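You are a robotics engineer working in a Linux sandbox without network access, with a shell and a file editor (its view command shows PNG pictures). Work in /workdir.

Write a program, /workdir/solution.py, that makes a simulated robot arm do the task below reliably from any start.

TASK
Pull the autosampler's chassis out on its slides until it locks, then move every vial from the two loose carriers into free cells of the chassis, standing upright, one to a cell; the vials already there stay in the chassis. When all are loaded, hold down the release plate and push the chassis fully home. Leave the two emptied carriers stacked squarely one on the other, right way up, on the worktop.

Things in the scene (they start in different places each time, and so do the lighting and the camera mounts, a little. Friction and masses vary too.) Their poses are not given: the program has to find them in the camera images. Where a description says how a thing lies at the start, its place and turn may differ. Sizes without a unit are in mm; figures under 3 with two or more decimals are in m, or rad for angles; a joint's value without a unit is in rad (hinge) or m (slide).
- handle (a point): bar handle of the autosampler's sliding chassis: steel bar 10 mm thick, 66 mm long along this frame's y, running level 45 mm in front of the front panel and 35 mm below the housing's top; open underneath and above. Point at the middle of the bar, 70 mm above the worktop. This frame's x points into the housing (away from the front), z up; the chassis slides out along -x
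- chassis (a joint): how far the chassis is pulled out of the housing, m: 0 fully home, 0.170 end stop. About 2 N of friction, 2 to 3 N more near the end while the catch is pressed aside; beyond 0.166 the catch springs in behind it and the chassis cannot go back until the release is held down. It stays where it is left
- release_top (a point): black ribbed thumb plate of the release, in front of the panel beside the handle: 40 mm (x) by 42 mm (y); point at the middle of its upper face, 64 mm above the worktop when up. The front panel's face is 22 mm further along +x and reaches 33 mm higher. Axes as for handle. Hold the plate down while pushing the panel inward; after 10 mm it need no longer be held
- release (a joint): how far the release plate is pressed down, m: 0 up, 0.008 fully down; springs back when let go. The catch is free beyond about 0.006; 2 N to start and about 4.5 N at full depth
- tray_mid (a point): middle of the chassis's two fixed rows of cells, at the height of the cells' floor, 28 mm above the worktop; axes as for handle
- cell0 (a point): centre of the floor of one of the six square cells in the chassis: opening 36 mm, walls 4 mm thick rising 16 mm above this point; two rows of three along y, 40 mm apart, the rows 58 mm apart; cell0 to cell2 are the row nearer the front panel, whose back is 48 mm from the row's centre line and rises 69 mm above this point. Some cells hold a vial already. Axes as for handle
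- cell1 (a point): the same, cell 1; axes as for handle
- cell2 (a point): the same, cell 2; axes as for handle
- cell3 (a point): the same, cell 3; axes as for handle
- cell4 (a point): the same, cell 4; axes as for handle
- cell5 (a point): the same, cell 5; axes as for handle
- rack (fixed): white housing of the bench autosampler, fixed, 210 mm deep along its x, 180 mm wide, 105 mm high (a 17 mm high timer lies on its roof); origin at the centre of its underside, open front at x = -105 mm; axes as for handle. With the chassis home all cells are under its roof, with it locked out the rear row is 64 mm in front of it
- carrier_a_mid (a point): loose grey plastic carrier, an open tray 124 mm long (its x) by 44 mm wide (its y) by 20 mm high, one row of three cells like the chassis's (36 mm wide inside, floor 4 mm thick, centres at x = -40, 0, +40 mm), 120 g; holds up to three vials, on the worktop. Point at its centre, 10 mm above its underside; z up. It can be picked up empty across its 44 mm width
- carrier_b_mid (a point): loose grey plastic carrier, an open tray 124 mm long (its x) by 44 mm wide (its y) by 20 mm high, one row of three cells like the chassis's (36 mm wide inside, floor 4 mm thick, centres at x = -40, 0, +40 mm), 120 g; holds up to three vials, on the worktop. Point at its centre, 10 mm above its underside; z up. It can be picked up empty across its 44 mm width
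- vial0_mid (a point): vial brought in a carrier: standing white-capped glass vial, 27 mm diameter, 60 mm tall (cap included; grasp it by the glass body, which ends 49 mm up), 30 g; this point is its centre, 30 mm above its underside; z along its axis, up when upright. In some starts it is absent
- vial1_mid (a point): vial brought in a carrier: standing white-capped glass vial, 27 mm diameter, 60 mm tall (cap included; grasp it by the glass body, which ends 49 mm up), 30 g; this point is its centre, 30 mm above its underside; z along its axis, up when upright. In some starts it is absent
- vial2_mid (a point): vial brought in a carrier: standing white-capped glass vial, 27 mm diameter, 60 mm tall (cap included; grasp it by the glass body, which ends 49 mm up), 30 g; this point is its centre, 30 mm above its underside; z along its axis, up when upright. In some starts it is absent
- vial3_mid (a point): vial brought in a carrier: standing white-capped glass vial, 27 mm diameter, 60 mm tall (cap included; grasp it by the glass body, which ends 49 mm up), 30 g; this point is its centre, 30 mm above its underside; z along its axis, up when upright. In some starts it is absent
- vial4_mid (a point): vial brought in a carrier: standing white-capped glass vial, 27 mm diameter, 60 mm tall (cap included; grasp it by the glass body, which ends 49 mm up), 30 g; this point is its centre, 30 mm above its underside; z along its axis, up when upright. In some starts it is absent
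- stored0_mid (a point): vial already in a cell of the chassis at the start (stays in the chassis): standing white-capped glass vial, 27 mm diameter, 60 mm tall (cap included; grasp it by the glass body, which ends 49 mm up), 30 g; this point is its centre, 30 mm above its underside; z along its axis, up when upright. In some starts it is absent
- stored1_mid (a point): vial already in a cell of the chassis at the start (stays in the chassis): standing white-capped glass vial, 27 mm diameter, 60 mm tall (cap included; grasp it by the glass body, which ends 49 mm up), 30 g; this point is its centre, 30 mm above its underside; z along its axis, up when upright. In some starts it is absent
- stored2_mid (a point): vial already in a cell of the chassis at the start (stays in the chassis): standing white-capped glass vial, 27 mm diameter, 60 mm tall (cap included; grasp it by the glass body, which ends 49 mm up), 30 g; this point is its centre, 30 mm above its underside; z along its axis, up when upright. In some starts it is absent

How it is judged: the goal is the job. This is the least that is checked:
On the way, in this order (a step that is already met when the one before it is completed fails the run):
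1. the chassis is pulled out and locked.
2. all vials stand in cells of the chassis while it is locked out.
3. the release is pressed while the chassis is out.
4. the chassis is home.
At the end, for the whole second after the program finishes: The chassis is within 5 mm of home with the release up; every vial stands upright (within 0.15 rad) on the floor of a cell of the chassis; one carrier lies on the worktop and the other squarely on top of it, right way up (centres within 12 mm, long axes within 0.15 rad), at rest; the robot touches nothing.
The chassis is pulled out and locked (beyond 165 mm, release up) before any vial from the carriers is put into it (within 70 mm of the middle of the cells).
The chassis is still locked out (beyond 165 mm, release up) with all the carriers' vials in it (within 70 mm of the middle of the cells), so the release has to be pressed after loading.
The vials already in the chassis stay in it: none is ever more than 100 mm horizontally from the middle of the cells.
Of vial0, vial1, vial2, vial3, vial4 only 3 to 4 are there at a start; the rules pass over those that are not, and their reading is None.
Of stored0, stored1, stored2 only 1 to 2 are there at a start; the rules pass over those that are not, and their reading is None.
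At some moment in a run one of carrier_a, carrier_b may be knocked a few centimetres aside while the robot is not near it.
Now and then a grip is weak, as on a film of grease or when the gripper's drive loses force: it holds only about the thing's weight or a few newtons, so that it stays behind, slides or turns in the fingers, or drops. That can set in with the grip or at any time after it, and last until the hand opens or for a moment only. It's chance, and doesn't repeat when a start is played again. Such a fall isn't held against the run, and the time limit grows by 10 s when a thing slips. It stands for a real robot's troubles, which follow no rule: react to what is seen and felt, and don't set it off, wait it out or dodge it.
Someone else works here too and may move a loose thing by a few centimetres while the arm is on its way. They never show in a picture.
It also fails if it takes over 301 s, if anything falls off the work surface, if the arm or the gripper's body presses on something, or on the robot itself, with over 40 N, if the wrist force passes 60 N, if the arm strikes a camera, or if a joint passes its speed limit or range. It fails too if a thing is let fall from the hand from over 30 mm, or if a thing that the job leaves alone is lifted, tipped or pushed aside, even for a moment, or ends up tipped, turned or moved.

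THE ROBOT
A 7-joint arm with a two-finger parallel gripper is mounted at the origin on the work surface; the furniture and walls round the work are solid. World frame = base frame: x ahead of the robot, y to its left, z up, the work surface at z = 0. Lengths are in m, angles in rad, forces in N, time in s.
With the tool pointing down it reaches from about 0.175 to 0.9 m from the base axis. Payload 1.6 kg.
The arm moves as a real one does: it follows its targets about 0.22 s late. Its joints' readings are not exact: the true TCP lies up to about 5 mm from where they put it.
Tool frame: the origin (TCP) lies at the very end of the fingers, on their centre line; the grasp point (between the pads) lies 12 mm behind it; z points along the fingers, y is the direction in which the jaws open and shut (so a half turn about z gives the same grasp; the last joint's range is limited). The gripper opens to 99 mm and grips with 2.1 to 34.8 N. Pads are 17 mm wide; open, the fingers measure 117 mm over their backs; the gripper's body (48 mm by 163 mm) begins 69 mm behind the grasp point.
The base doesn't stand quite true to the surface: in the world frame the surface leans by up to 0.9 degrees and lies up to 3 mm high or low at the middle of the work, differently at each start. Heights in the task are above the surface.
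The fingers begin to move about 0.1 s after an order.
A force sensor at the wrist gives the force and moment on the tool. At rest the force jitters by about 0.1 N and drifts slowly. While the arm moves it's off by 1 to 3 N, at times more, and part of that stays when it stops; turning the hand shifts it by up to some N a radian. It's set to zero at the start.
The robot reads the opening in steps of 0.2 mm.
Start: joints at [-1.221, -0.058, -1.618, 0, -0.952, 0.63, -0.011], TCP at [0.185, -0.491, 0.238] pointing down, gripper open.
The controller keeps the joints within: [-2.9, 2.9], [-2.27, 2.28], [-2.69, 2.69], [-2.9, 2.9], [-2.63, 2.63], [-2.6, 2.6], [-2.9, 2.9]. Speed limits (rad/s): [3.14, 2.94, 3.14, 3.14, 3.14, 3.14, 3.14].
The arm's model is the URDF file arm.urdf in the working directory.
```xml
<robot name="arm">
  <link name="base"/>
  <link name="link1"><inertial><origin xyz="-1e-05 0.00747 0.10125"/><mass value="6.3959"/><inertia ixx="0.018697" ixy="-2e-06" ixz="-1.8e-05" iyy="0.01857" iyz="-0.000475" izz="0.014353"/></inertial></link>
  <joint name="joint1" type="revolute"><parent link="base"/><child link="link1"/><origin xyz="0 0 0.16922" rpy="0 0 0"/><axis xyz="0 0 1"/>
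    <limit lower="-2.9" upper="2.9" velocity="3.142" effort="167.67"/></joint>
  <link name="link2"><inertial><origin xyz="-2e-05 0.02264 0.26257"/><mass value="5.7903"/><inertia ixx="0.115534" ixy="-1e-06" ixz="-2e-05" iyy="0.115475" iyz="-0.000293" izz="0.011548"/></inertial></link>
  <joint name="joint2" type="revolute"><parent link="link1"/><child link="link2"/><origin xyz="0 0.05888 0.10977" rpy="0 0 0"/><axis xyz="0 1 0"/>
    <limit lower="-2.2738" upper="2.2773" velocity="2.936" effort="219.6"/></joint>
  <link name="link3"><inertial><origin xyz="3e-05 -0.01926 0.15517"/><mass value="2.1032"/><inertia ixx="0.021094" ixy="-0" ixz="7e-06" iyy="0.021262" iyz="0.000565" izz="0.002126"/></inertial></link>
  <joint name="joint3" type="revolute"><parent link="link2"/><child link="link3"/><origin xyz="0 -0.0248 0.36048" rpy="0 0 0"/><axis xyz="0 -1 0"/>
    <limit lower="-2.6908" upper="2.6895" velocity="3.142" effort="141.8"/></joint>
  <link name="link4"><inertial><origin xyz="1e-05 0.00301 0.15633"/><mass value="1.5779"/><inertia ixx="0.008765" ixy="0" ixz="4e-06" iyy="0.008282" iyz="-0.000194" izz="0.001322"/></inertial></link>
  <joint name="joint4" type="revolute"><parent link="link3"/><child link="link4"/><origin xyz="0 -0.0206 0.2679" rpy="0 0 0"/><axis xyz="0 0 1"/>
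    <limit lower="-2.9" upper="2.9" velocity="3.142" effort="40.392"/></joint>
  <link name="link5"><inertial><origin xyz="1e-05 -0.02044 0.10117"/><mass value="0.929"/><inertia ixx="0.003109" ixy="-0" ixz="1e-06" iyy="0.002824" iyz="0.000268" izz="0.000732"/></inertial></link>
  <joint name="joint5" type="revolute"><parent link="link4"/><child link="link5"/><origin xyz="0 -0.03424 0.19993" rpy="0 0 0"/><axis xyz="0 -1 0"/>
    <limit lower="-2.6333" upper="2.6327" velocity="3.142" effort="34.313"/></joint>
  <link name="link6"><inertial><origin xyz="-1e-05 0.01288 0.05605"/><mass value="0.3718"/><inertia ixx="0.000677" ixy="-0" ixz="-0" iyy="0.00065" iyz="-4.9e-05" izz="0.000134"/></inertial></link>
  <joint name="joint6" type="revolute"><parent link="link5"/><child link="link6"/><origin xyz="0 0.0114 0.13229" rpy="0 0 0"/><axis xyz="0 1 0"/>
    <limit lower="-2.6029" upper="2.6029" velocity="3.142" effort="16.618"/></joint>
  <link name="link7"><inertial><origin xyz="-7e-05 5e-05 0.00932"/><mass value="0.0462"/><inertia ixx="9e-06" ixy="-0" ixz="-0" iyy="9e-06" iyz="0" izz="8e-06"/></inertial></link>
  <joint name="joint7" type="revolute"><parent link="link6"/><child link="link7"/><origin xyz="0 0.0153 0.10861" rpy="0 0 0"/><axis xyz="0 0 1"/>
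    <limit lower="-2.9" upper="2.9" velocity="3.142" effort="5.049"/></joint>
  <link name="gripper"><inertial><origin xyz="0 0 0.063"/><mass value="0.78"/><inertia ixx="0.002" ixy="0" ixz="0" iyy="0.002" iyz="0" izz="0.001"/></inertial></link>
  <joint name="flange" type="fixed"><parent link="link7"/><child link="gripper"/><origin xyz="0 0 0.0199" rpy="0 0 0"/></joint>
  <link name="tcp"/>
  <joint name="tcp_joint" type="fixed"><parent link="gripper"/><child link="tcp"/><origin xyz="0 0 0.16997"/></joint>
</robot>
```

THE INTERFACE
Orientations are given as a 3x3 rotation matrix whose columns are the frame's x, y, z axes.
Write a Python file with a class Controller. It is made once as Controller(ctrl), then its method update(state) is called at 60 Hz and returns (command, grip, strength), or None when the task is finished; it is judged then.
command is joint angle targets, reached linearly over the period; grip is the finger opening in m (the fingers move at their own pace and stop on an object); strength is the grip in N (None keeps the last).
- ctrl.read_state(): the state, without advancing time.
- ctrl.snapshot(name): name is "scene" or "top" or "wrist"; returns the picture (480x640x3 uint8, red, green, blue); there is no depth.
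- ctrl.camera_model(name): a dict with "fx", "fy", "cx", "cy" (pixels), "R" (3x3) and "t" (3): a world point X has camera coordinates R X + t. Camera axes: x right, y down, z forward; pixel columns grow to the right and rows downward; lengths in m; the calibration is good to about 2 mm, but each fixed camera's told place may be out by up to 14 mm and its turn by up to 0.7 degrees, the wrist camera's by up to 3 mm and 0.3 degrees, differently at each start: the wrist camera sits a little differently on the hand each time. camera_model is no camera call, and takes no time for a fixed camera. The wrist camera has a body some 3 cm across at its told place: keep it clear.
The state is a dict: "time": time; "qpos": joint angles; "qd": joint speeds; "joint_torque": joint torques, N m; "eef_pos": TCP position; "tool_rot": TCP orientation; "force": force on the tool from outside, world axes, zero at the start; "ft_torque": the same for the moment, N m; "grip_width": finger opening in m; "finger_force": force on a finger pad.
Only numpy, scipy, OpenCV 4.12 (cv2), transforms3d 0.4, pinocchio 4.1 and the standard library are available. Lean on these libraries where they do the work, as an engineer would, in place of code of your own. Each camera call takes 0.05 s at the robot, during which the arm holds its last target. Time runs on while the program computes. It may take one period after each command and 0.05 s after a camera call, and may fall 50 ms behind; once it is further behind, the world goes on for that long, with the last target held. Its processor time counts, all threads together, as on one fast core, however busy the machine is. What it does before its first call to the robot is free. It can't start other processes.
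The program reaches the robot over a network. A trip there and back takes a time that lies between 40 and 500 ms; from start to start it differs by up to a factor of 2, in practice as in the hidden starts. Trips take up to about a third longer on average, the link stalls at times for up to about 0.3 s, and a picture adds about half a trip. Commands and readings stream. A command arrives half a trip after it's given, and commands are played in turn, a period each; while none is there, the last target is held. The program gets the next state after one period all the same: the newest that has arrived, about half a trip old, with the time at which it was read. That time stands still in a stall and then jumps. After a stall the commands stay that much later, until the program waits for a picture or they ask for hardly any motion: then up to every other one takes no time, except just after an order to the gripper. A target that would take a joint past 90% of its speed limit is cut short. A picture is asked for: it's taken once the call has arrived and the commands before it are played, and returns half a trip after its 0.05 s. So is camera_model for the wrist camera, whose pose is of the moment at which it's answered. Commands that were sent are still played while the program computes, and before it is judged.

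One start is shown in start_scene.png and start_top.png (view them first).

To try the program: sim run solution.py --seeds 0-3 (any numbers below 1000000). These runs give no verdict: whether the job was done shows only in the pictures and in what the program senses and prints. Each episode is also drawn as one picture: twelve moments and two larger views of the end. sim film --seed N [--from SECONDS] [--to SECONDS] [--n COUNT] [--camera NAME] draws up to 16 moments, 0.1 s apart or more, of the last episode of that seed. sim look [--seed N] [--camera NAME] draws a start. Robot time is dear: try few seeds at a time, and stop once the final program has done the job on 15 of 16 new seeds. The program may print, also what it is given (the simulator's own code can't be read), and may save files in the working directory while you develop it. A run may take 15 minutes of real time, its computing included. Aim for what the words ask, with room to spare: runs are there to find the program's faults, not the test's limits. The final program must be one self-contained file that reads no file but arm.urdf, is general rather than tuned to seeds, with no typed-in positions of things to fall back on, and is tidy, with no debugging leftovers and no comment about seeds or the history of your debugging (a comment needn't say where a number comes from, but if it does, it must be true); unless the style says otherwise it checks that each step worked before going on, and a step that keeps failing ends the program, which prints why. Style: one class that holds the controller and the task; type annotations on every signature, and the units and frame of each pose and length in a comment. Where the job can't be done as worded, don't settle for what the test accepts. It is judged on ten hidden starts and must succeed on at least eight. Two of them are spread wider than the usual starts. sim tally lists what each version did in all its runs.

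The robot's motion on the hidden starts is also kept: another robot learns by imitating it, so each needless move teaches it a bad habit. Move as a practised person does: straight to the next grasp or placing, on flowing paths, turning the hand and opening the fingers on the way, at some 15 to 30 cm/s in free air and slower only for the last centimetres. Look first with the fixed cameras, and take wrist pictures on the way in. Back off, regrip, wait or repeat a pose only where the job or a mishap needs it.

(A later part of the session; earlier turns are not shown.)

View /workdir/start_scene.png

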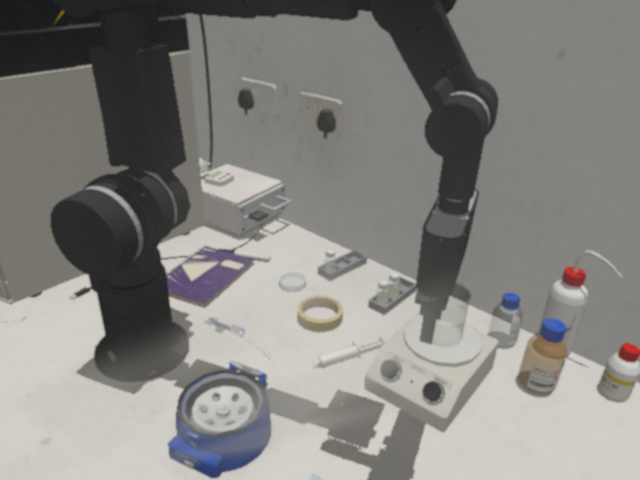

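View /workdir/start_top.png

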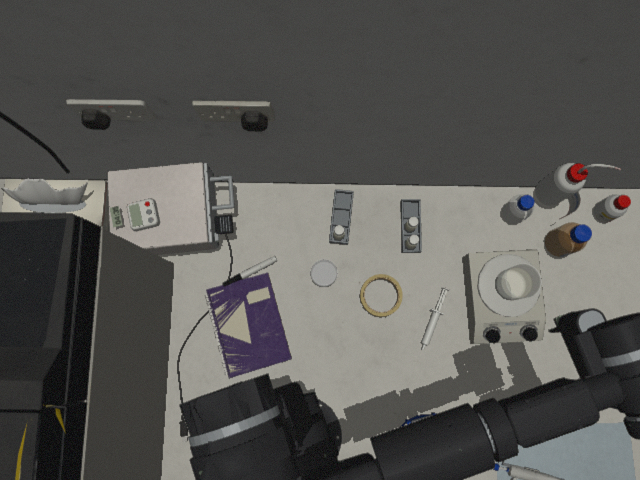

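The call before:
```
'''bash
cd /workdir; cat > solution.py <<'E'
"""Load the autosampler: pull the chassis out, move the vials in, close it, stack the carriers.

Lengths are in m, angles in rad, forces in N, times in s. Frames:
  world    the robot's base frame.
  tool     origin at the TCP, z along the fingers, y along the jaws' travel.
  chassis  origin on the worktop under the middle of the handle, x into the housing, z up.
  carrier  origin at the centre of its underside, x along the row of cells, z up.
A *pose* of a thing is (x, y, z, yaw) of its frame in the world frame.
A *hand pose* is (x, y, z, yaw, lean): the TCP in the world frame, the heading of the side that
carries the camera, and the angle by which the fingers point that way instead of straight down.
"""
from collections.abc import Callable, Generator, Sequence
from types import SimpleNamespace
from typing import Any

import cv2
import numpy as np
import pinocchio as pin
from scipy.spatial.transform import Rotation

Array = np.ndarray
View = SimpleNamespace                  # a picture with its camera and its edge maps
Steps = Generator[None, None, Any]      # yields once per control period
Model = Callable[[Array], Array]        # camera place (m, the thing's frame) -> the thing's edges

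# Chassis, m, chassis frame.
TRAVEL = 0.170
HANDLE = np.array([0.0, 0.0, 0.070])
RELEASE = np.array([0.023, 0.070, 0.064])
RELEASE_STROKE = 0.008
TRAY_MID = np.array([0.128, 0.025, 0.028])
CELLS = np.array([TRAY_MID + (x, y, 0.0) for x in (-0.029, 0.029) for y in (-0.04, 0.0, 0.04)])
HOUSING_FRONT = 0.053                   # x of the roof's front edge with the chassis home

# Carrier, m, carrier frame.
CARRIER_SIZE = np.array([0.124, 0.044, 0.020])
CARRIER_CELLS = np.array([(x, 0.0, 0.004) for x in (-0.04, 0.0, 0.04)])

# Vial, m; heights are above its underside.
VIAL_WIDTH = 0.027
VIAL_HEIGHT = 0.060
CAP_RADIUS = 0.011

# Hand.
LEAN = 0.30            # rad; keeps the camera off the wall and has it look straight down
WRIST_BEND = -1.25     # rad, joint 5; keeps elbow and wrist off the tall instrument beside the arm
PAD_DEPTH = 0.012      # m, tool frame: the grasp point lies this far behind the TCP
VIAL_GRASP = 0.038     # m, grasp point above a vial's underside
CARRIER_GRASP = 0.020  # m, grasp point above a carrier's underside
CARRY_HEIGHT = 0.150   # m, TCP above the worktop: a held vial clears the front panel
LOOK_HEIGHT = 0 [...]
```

View /workdir/m1.png

View /workdir/m2.png

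```text
[-0.8 -1.8  2.8]
[[-1.8 -1.2  1.2 -1.2 -1.2  0.6  0.6  0.2 -1.8  1.  -1.2 -0.6  0.6  2.8 -1.   1.2  3.2  1.2  0.6 -2.8  0.6  1.8 -0.8 -0.4 -1.8  0.6 -0.6 -0.6  2.2
  -1. ]
 [ 0.   0.6  0.   1.6 -0.6  3.   0.6  1.  -0.2  3.   0.2  0.8  2.   0.4  0.4  0.2 -1.6  0.4 -0.8  1.  -1.2  2.2  0.6  0.   0.6  1.2 -0.8 -0.6  1.8
  -1. ]
 [ 1.8  3.  -0.8  1.2  2.2  2.6  3.4  1.4  0.2  2.2  4.   2.8  2.8  2.2  0.2 -1.8  2.2 -1.2  1.8  3.4  1.2  2.4 -0.2  3.2  1.2  3.   2.2  1.2  1.2
   0.4]] [0.0133 0.4933 1.6467] [1.4245 1.1322 1.4101] 0.05209382000000007
[0.493  0.1674 0.     1.5542] [0.27, 0.27, 0.75, 0.29, 0.26, 0.26] [0.33, 0.24, 0.31, 0.2, 0.35] 0.04 0.31 0.25
[0.4492 0.0754 0.     1.4696] [0.3, 0.24, 0.74, 0.25, 0.22, 0.33] [0.29, 0.25, 0.33, 0.21, 0.68] 0.05 0.32 0.27
[0.4656 0.168  0.     1.471 ] [0.27, 0.22, 0.29, 0.27, 0.79, 0.35] [0.28, 0.3, 0.32, 0.66, 0.2] 0.04 0.35 0.28
[ 0.1661 -0.5163  0.      0.0691] [0.27, 0.29, 0.33, 0.29, 0.31, 0.28] [0.3, 0.3, 0.3, 0.7, 0.29] 0.04 0.34 0.28
[0.4606 0.1194 0.     1.5307] [0.26, 0.25, 0.35, 0.76, 0.25, 0.35] [0.27, 0.22, 0.37, 0.38, 0.28] 0.04 0.34 0.28
[0.4676 0.1488 0.     1.4251] [0.3, 0.24, 0.27, 0.37, 0.72, 0.32] [0.35, 0.68, 0.26, 0.3, 0.62] 0.05 0.37 0.29
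[0.4826 0.1172 0.     1.5168] [0.27, 0.3, 0.74, 0.28, 0.37, 0.27] [0.3, 0.31, 0.28, 0.31, 0.63] 0.05 0.36 0.28
[ 0.3054  0.1596  0.     -2.6416] [0.34, 0.24, 0.27, 0.37, 0.29, 0.32] [0.3, 0.69, 0.23, 0.67, 0.3] 0.04 0.35 0.28
[0.4774 0.1142 0.     1.6265] [0.27, 0.26, 0.39, 0.24, 0.74, 0.35] [0.29, 0.29, 0.66, 0.73, 0.25] 0.05 0.36 0.28
[0.4798 0.1315 0.     1.4696] [0.28, 0.22, 0.8, 0.37, 0.27, 0.36] [0.29, 0.28, 0.33, 0.36, 0.26] 0.04 0.36 0.29
[0.4881 0.1551 0.     1.5835] [0.26, 0.26, 0.32, 0.26, 0.74, 0.36] [0.28, 0.38, 0.33, 0.73, 0.24] 0.05 0.36 0.29
[0.4768 0.1039 0.     1.5168] [0.31, 0.29, 0.77, 0.39, 0.32, 0.37] [0.35, 0.3, 0.28, 0.72, 0.24] 0.05 0.35 0.28
[0.4808 0.1173 0.     1.614 ] [0.32, 0.27, 0.72, 0.34, 0.37, 0.23] [0.28, 0.24, 0.34, 0.3, 0.35] 0.04 0.35 0.28
[ 0.1387 -0.5716  0.     -1.1669] [0.28, 0.23, 0.23, 0.25, 0.34, 0.38] [0.28, 0.31, 0.19, 0.73, 0.26] 0.05 0.36 0.29
[0.4618 0.1521 0.     1.4805] [0.28, 0.24, 0.8, 0.37, 0.25, 0.24] [0.31, 0.29, 0.31, 0.72, 0.17] 0.04 0.36 0.29
[0.4776 0.1289 0.     1.5377] [0.27, 0.26, 0.74, 0.39, 0.28, 0.29] [0.31, 0.24, 0.24, 0.35, 0.3] 0.05 0.35 0.29
[0.4696 0.0845 0.     1.6084] [0.28, 0.28, 0.75, 0.22, 0.34, 0.37] [0.27, 0.29, 0.33, 0.19, 0.25] 0.04 0.35 0.29
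[0.4427 0.1365 0.     1.4584] [0.26, 0.28, 0.28, 0.78, 0.21, 0.35] [0.29, 0.28, 0.25, 0.7, 0.68] 0.05 0.38 0.31
[0.4938 0.0944 0.     1.5375] [0.27, 0.24, 0.77, 0.31, 0.35, 0.3] [0.3, 0.27, 0.26, 0.25, 0.69] 0.05 0.36 0.29
[0.4942 0.0913 0.     1.571 ] [0.29, 0.23, 0.72, 0.39, 0.2, 0.25] [0.29, 0.3, 0.33, 0.33, 0.26] 0.05 0.35 0.29
[0.4876 0.1292 0.     1.6251] [0.28, 0.23, 0.25, 0.29, 0.73, 0.32] [0.34, 0.3, 0.35, 0.69, 0.31] 0.04 0.36 0.27
[0.4894 0.1825 0.     1.6182] [0.31, 0.25, 0.23, 0.72, 0.34, 0.25] [0.3, 0.32, 0.7, 0.28, 0.31] 0.04 0.35 0.28
[0.4859 0.0799 0.     1.5265] [0.3, 0.3, 0.72, 0.35, 0.2, 0.28] [0.29, 0.14, 0.26, 0.27, 0.17] 0.04 0.35 0.28
[0.4708 0.169  0.     1.4821] [0.28, 0.31, 0.77, 0.26, 0.28, 0.31] [0.31, 0.27, 0.69, 0.25, 0.29] 0.05 0.35 0.28
[0.4644 0.1616 0.     1.4905] [0.28, 0.26, 0.35, 0.74, 0.36, 0.24] [0.31, 0.27, 0.67, 0.27, 0.19] 0.05 0.36 0.28
[0.4967 0.1062 0.     1.5791] [0.28, 0.27, 0.35, 0.74, 0.26, 0.36] [0.3, 0.28, 0.29, 0.28, 0.36] 0.05 0.35 0.28
[0.4807 0.1245 0.     1.5291] [0.26, 0.25, 0.3, 0.27, 0.71, 0.31] [0.35, 0.19, 0.27, 0.63, 0.66] 0.05 0.35 0.28
[ 0.3076  0.1941  0.     -2.6444] [0.28, 0.26, 0.26, 0.36, 0.27, 0.36] [0.31, 0.28, 0.72, 0.31, 0.72] 0.05 0.35 0.29
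[0.4883 0.0881 0.     1.4612] [0.28, 0.28, 0.74, 0.38, 0.23, 0.33] [0.34, 0.29, 0.29, 0.23, 0.21] 0.05 0.35 0.28
[ 0.123  -0.5764  0.     -1.0972] [0.27, 0.23, 0.26, 0.36, 0.34, 0.3] [0.34, 0.68, 0.32, 0.71, 0.33] 0.04 0.35 0.28
[0.4906 0.107  0.     1.4556] [0.28, 0.25, 0.74, 0.34, 0.32, 0.27] [0.3, 0.27, 0.22, 0.73, 0.71] 0.05 0.34 0.27
[0.5025 0.1882 0.     1.6793] [0.27, 0.24, 0.27, 0.82, 0.34, 0.35] [0.28, 0.3, 0.68, 0.2, 0.26] 0.05 0.35 0.28
[0.5011 0.0956 0.     1.65  ] [0.27, 0.26, 0.76, 0.33, 0.25, 0.28] [0.27, 0.72, 0.23, 0.23, 0.25] 0.05 0.34 0.27
[0.4925 0.1324 0.     1.5542] [0.26, 0.24, 0.81, 0.33, 0.31, 0.32] [0.33, 0.72, 0.27, 0.41, 0.26] 0.04 0.35 0.28
[0.4856 0.1084 0.     1.6   ] [0.29, 0.23, 0.79, 0.37, 0.31, 0.34] [0.34, 0.27, 0.69, 0.31, 0.68] 0.05 0.34 0.28
[0.4909 0.1072 0.     1.5377] [0.29, 0.24, 0.34, 0.8, 0.37, 0.29] [0.34, 0.28, 0.29, 0.29, 0.66] 0.04 0.34 0.27
[0.4864 0.1213 0.     1.4   ] [0.28, 0.29, 0.37, 0.69, 0.35, 0.27] [0.28, 0.32, 0.25, 0.32, 0.68] 0.04 0.34 0.27
[0.5089 0.1666 0.     1.6112] [0.29, 0.3, 0.79, 0.34, 0.41, 0.34] [0.33, 0.32, 0.36, 0.67, 0.31] 0.04 0.34 0.27
[0.4775 0.1253 0.     1.5751] [0.32, 0.28, 0.34, 0.78, 0.25, 0.31] [0.32, 0.25, 0.27, 0.66, 0.32] 0.04 0.34 0.27
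[0.4804 0.1149 0.     1.6196] [0.29, 0.28, 0.23, 0.79, 0.26, 0.35] [0.35, 0.73, 0.29, 0.31, 0.38] 0.05 0.34 0.27
[0.5161 0.1055 0.     1.6626] [0.29, 0.25, 0.33, 0.72, 0.34, 0.2] [0.25, 0.34, 0.24, 0.18, 0.28] 0.04 0.35 0.27
[0.4801 0.0921 0.     1.5168] [0.28, 0.27, 0.29, 0.66, 0.26, 0.25] [0.3, 0.28, 0.27, 0.18, 0.32] 0.04 0.34 0.27
[0.4977 0.1049 0.     1.5945] [0.3, 0.29, 0.32, 0.71, 0.3, 0.35] [0.32, 0.33, 0.31, 0.18, 0.24] 0.04 0.34 0.27
[0.489  0.1576 0.     1.6528] [0.28, 0.26, 0.24, 0.31, 0.71, 0.35] [0.3, 0.24, 0.71, 0.32, 0.24] 0.04 0.34 0.27
[0.4474 0.1242 0.     1.4333] [0.29, 0.26, 0.34, 0.81, 0.36, 0.31] [0.33, 0.3, 0.69, 0.37, 0.72] 0.05 0.34 0.27
[0.4794 0.1567 0.     1.4668] [0.26, 0.27, 0.81, 0.32, 0.36, 0.42] [0.32, 0.28, 0.69, 0.69, 0.24] 0.05 0.35 0.28
[0.4567 0.1882 0.     1.4598] [0.3, 0.25, 0.76, 0.38, 0.34, 0.25] [0.34, 0.29, 0.7, 0.29, 0.3] 0.04 0.34 0.27
[0.482  0.1144 0.     1.6391] [0.28, 0.24, 0.28, 0.27, 0.76, 0.32] [0.28, 0.23, 0.71, 0.7, 0.37] 0.05 0.34 0.28
[0.4933 0.1636 0.     1.5959] [0.28, 0.27, 0.76, 0.31, 0.34, 0.28] [0.31, 0.35, 0.69, 0.67, 0.27] 0.05 0.35 0.27
[0.4639 0.0969 0.     1.4682] [0.28, 0.27, 0.73, 0.26, 0.36, 0.35] [0.3, 0.3, 0.24, 0.25, 0.66] 0.04 0.34 0.28
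[0.4946 0.1137 0.     1.453 ] [0.27, 0.23, 0.76, 0.37, 0.38, 0.27] [0.3, 0.28, 0.7, 0.38, 0.27] 0.05 0.34 0.28
[0.474  0.114  0.     1.5475] [0.3, 0.27, 0.35, 0.32, 0.73, 0.36] [0.4, 0.23, 0.27, 0.31, 0.23] 0.04 0.34 0.28
[0.4748 0.1697 0.     1.5779] [0.28, 0.23, 0.35, 0.27, 0.81, 0.35] [0.32, 0.3, 0.29, 0.3, 0.29] 0.04 0.34 0.27
[0.499  0.1141 0.     1.5749] [0.29, 0.24, 0.37, 0.79, 0.36, 0.26] [0.28, 0.31, 0.29, 0.18, 0.28] 0.04 0.33 0.27
[0.4811 0.1078 0.     1.5751] [0.27, 0.21, 0.35, 0.3, 0.77, 0.3] [0.3, 0.28, 0.71, 0.36, 0.72] 0.04 0.34 0.28
[0.4642 0.154  0.     1.5126] [0.28, 0.24, 0.25, 0.33, 0.78, 0.23] [0.28, 0.34, 0.31, 0.32, 0.18] 0.05 0.34 0.28
[0.5042 0.1047 0.     1.5847] [0.27, 0.26, 0.33, 0.76, 0.33, 0.24] [0.28, 0.27, 0.3, 0.19, 0.19] 0.05 0.36 0.28
[0.4848 0.1048 0.     1.5335] [0.27, 0.23, 0.77, 0.24, 0.28, 0.29] [0.26, 0.29, 0.21, 0.35, 0.75] 0.05 0.35 0.27
[0.4966 0.1435 0.     1.6168] [0.28, 0.27, 0.78, 0.3, 0.24, 0.26] [0.32, 0.3, 0.29, 0.7, 0.68] 0.04 0.32 0.26
[0.4692 0.1434 0.     1.4584] [0.28, 0.27, 0.76, 0.19, 0.25, 0.29] [0.3, 0.31, 0.25, 0.3, 0.33] 0.05 0.34 0.28
```

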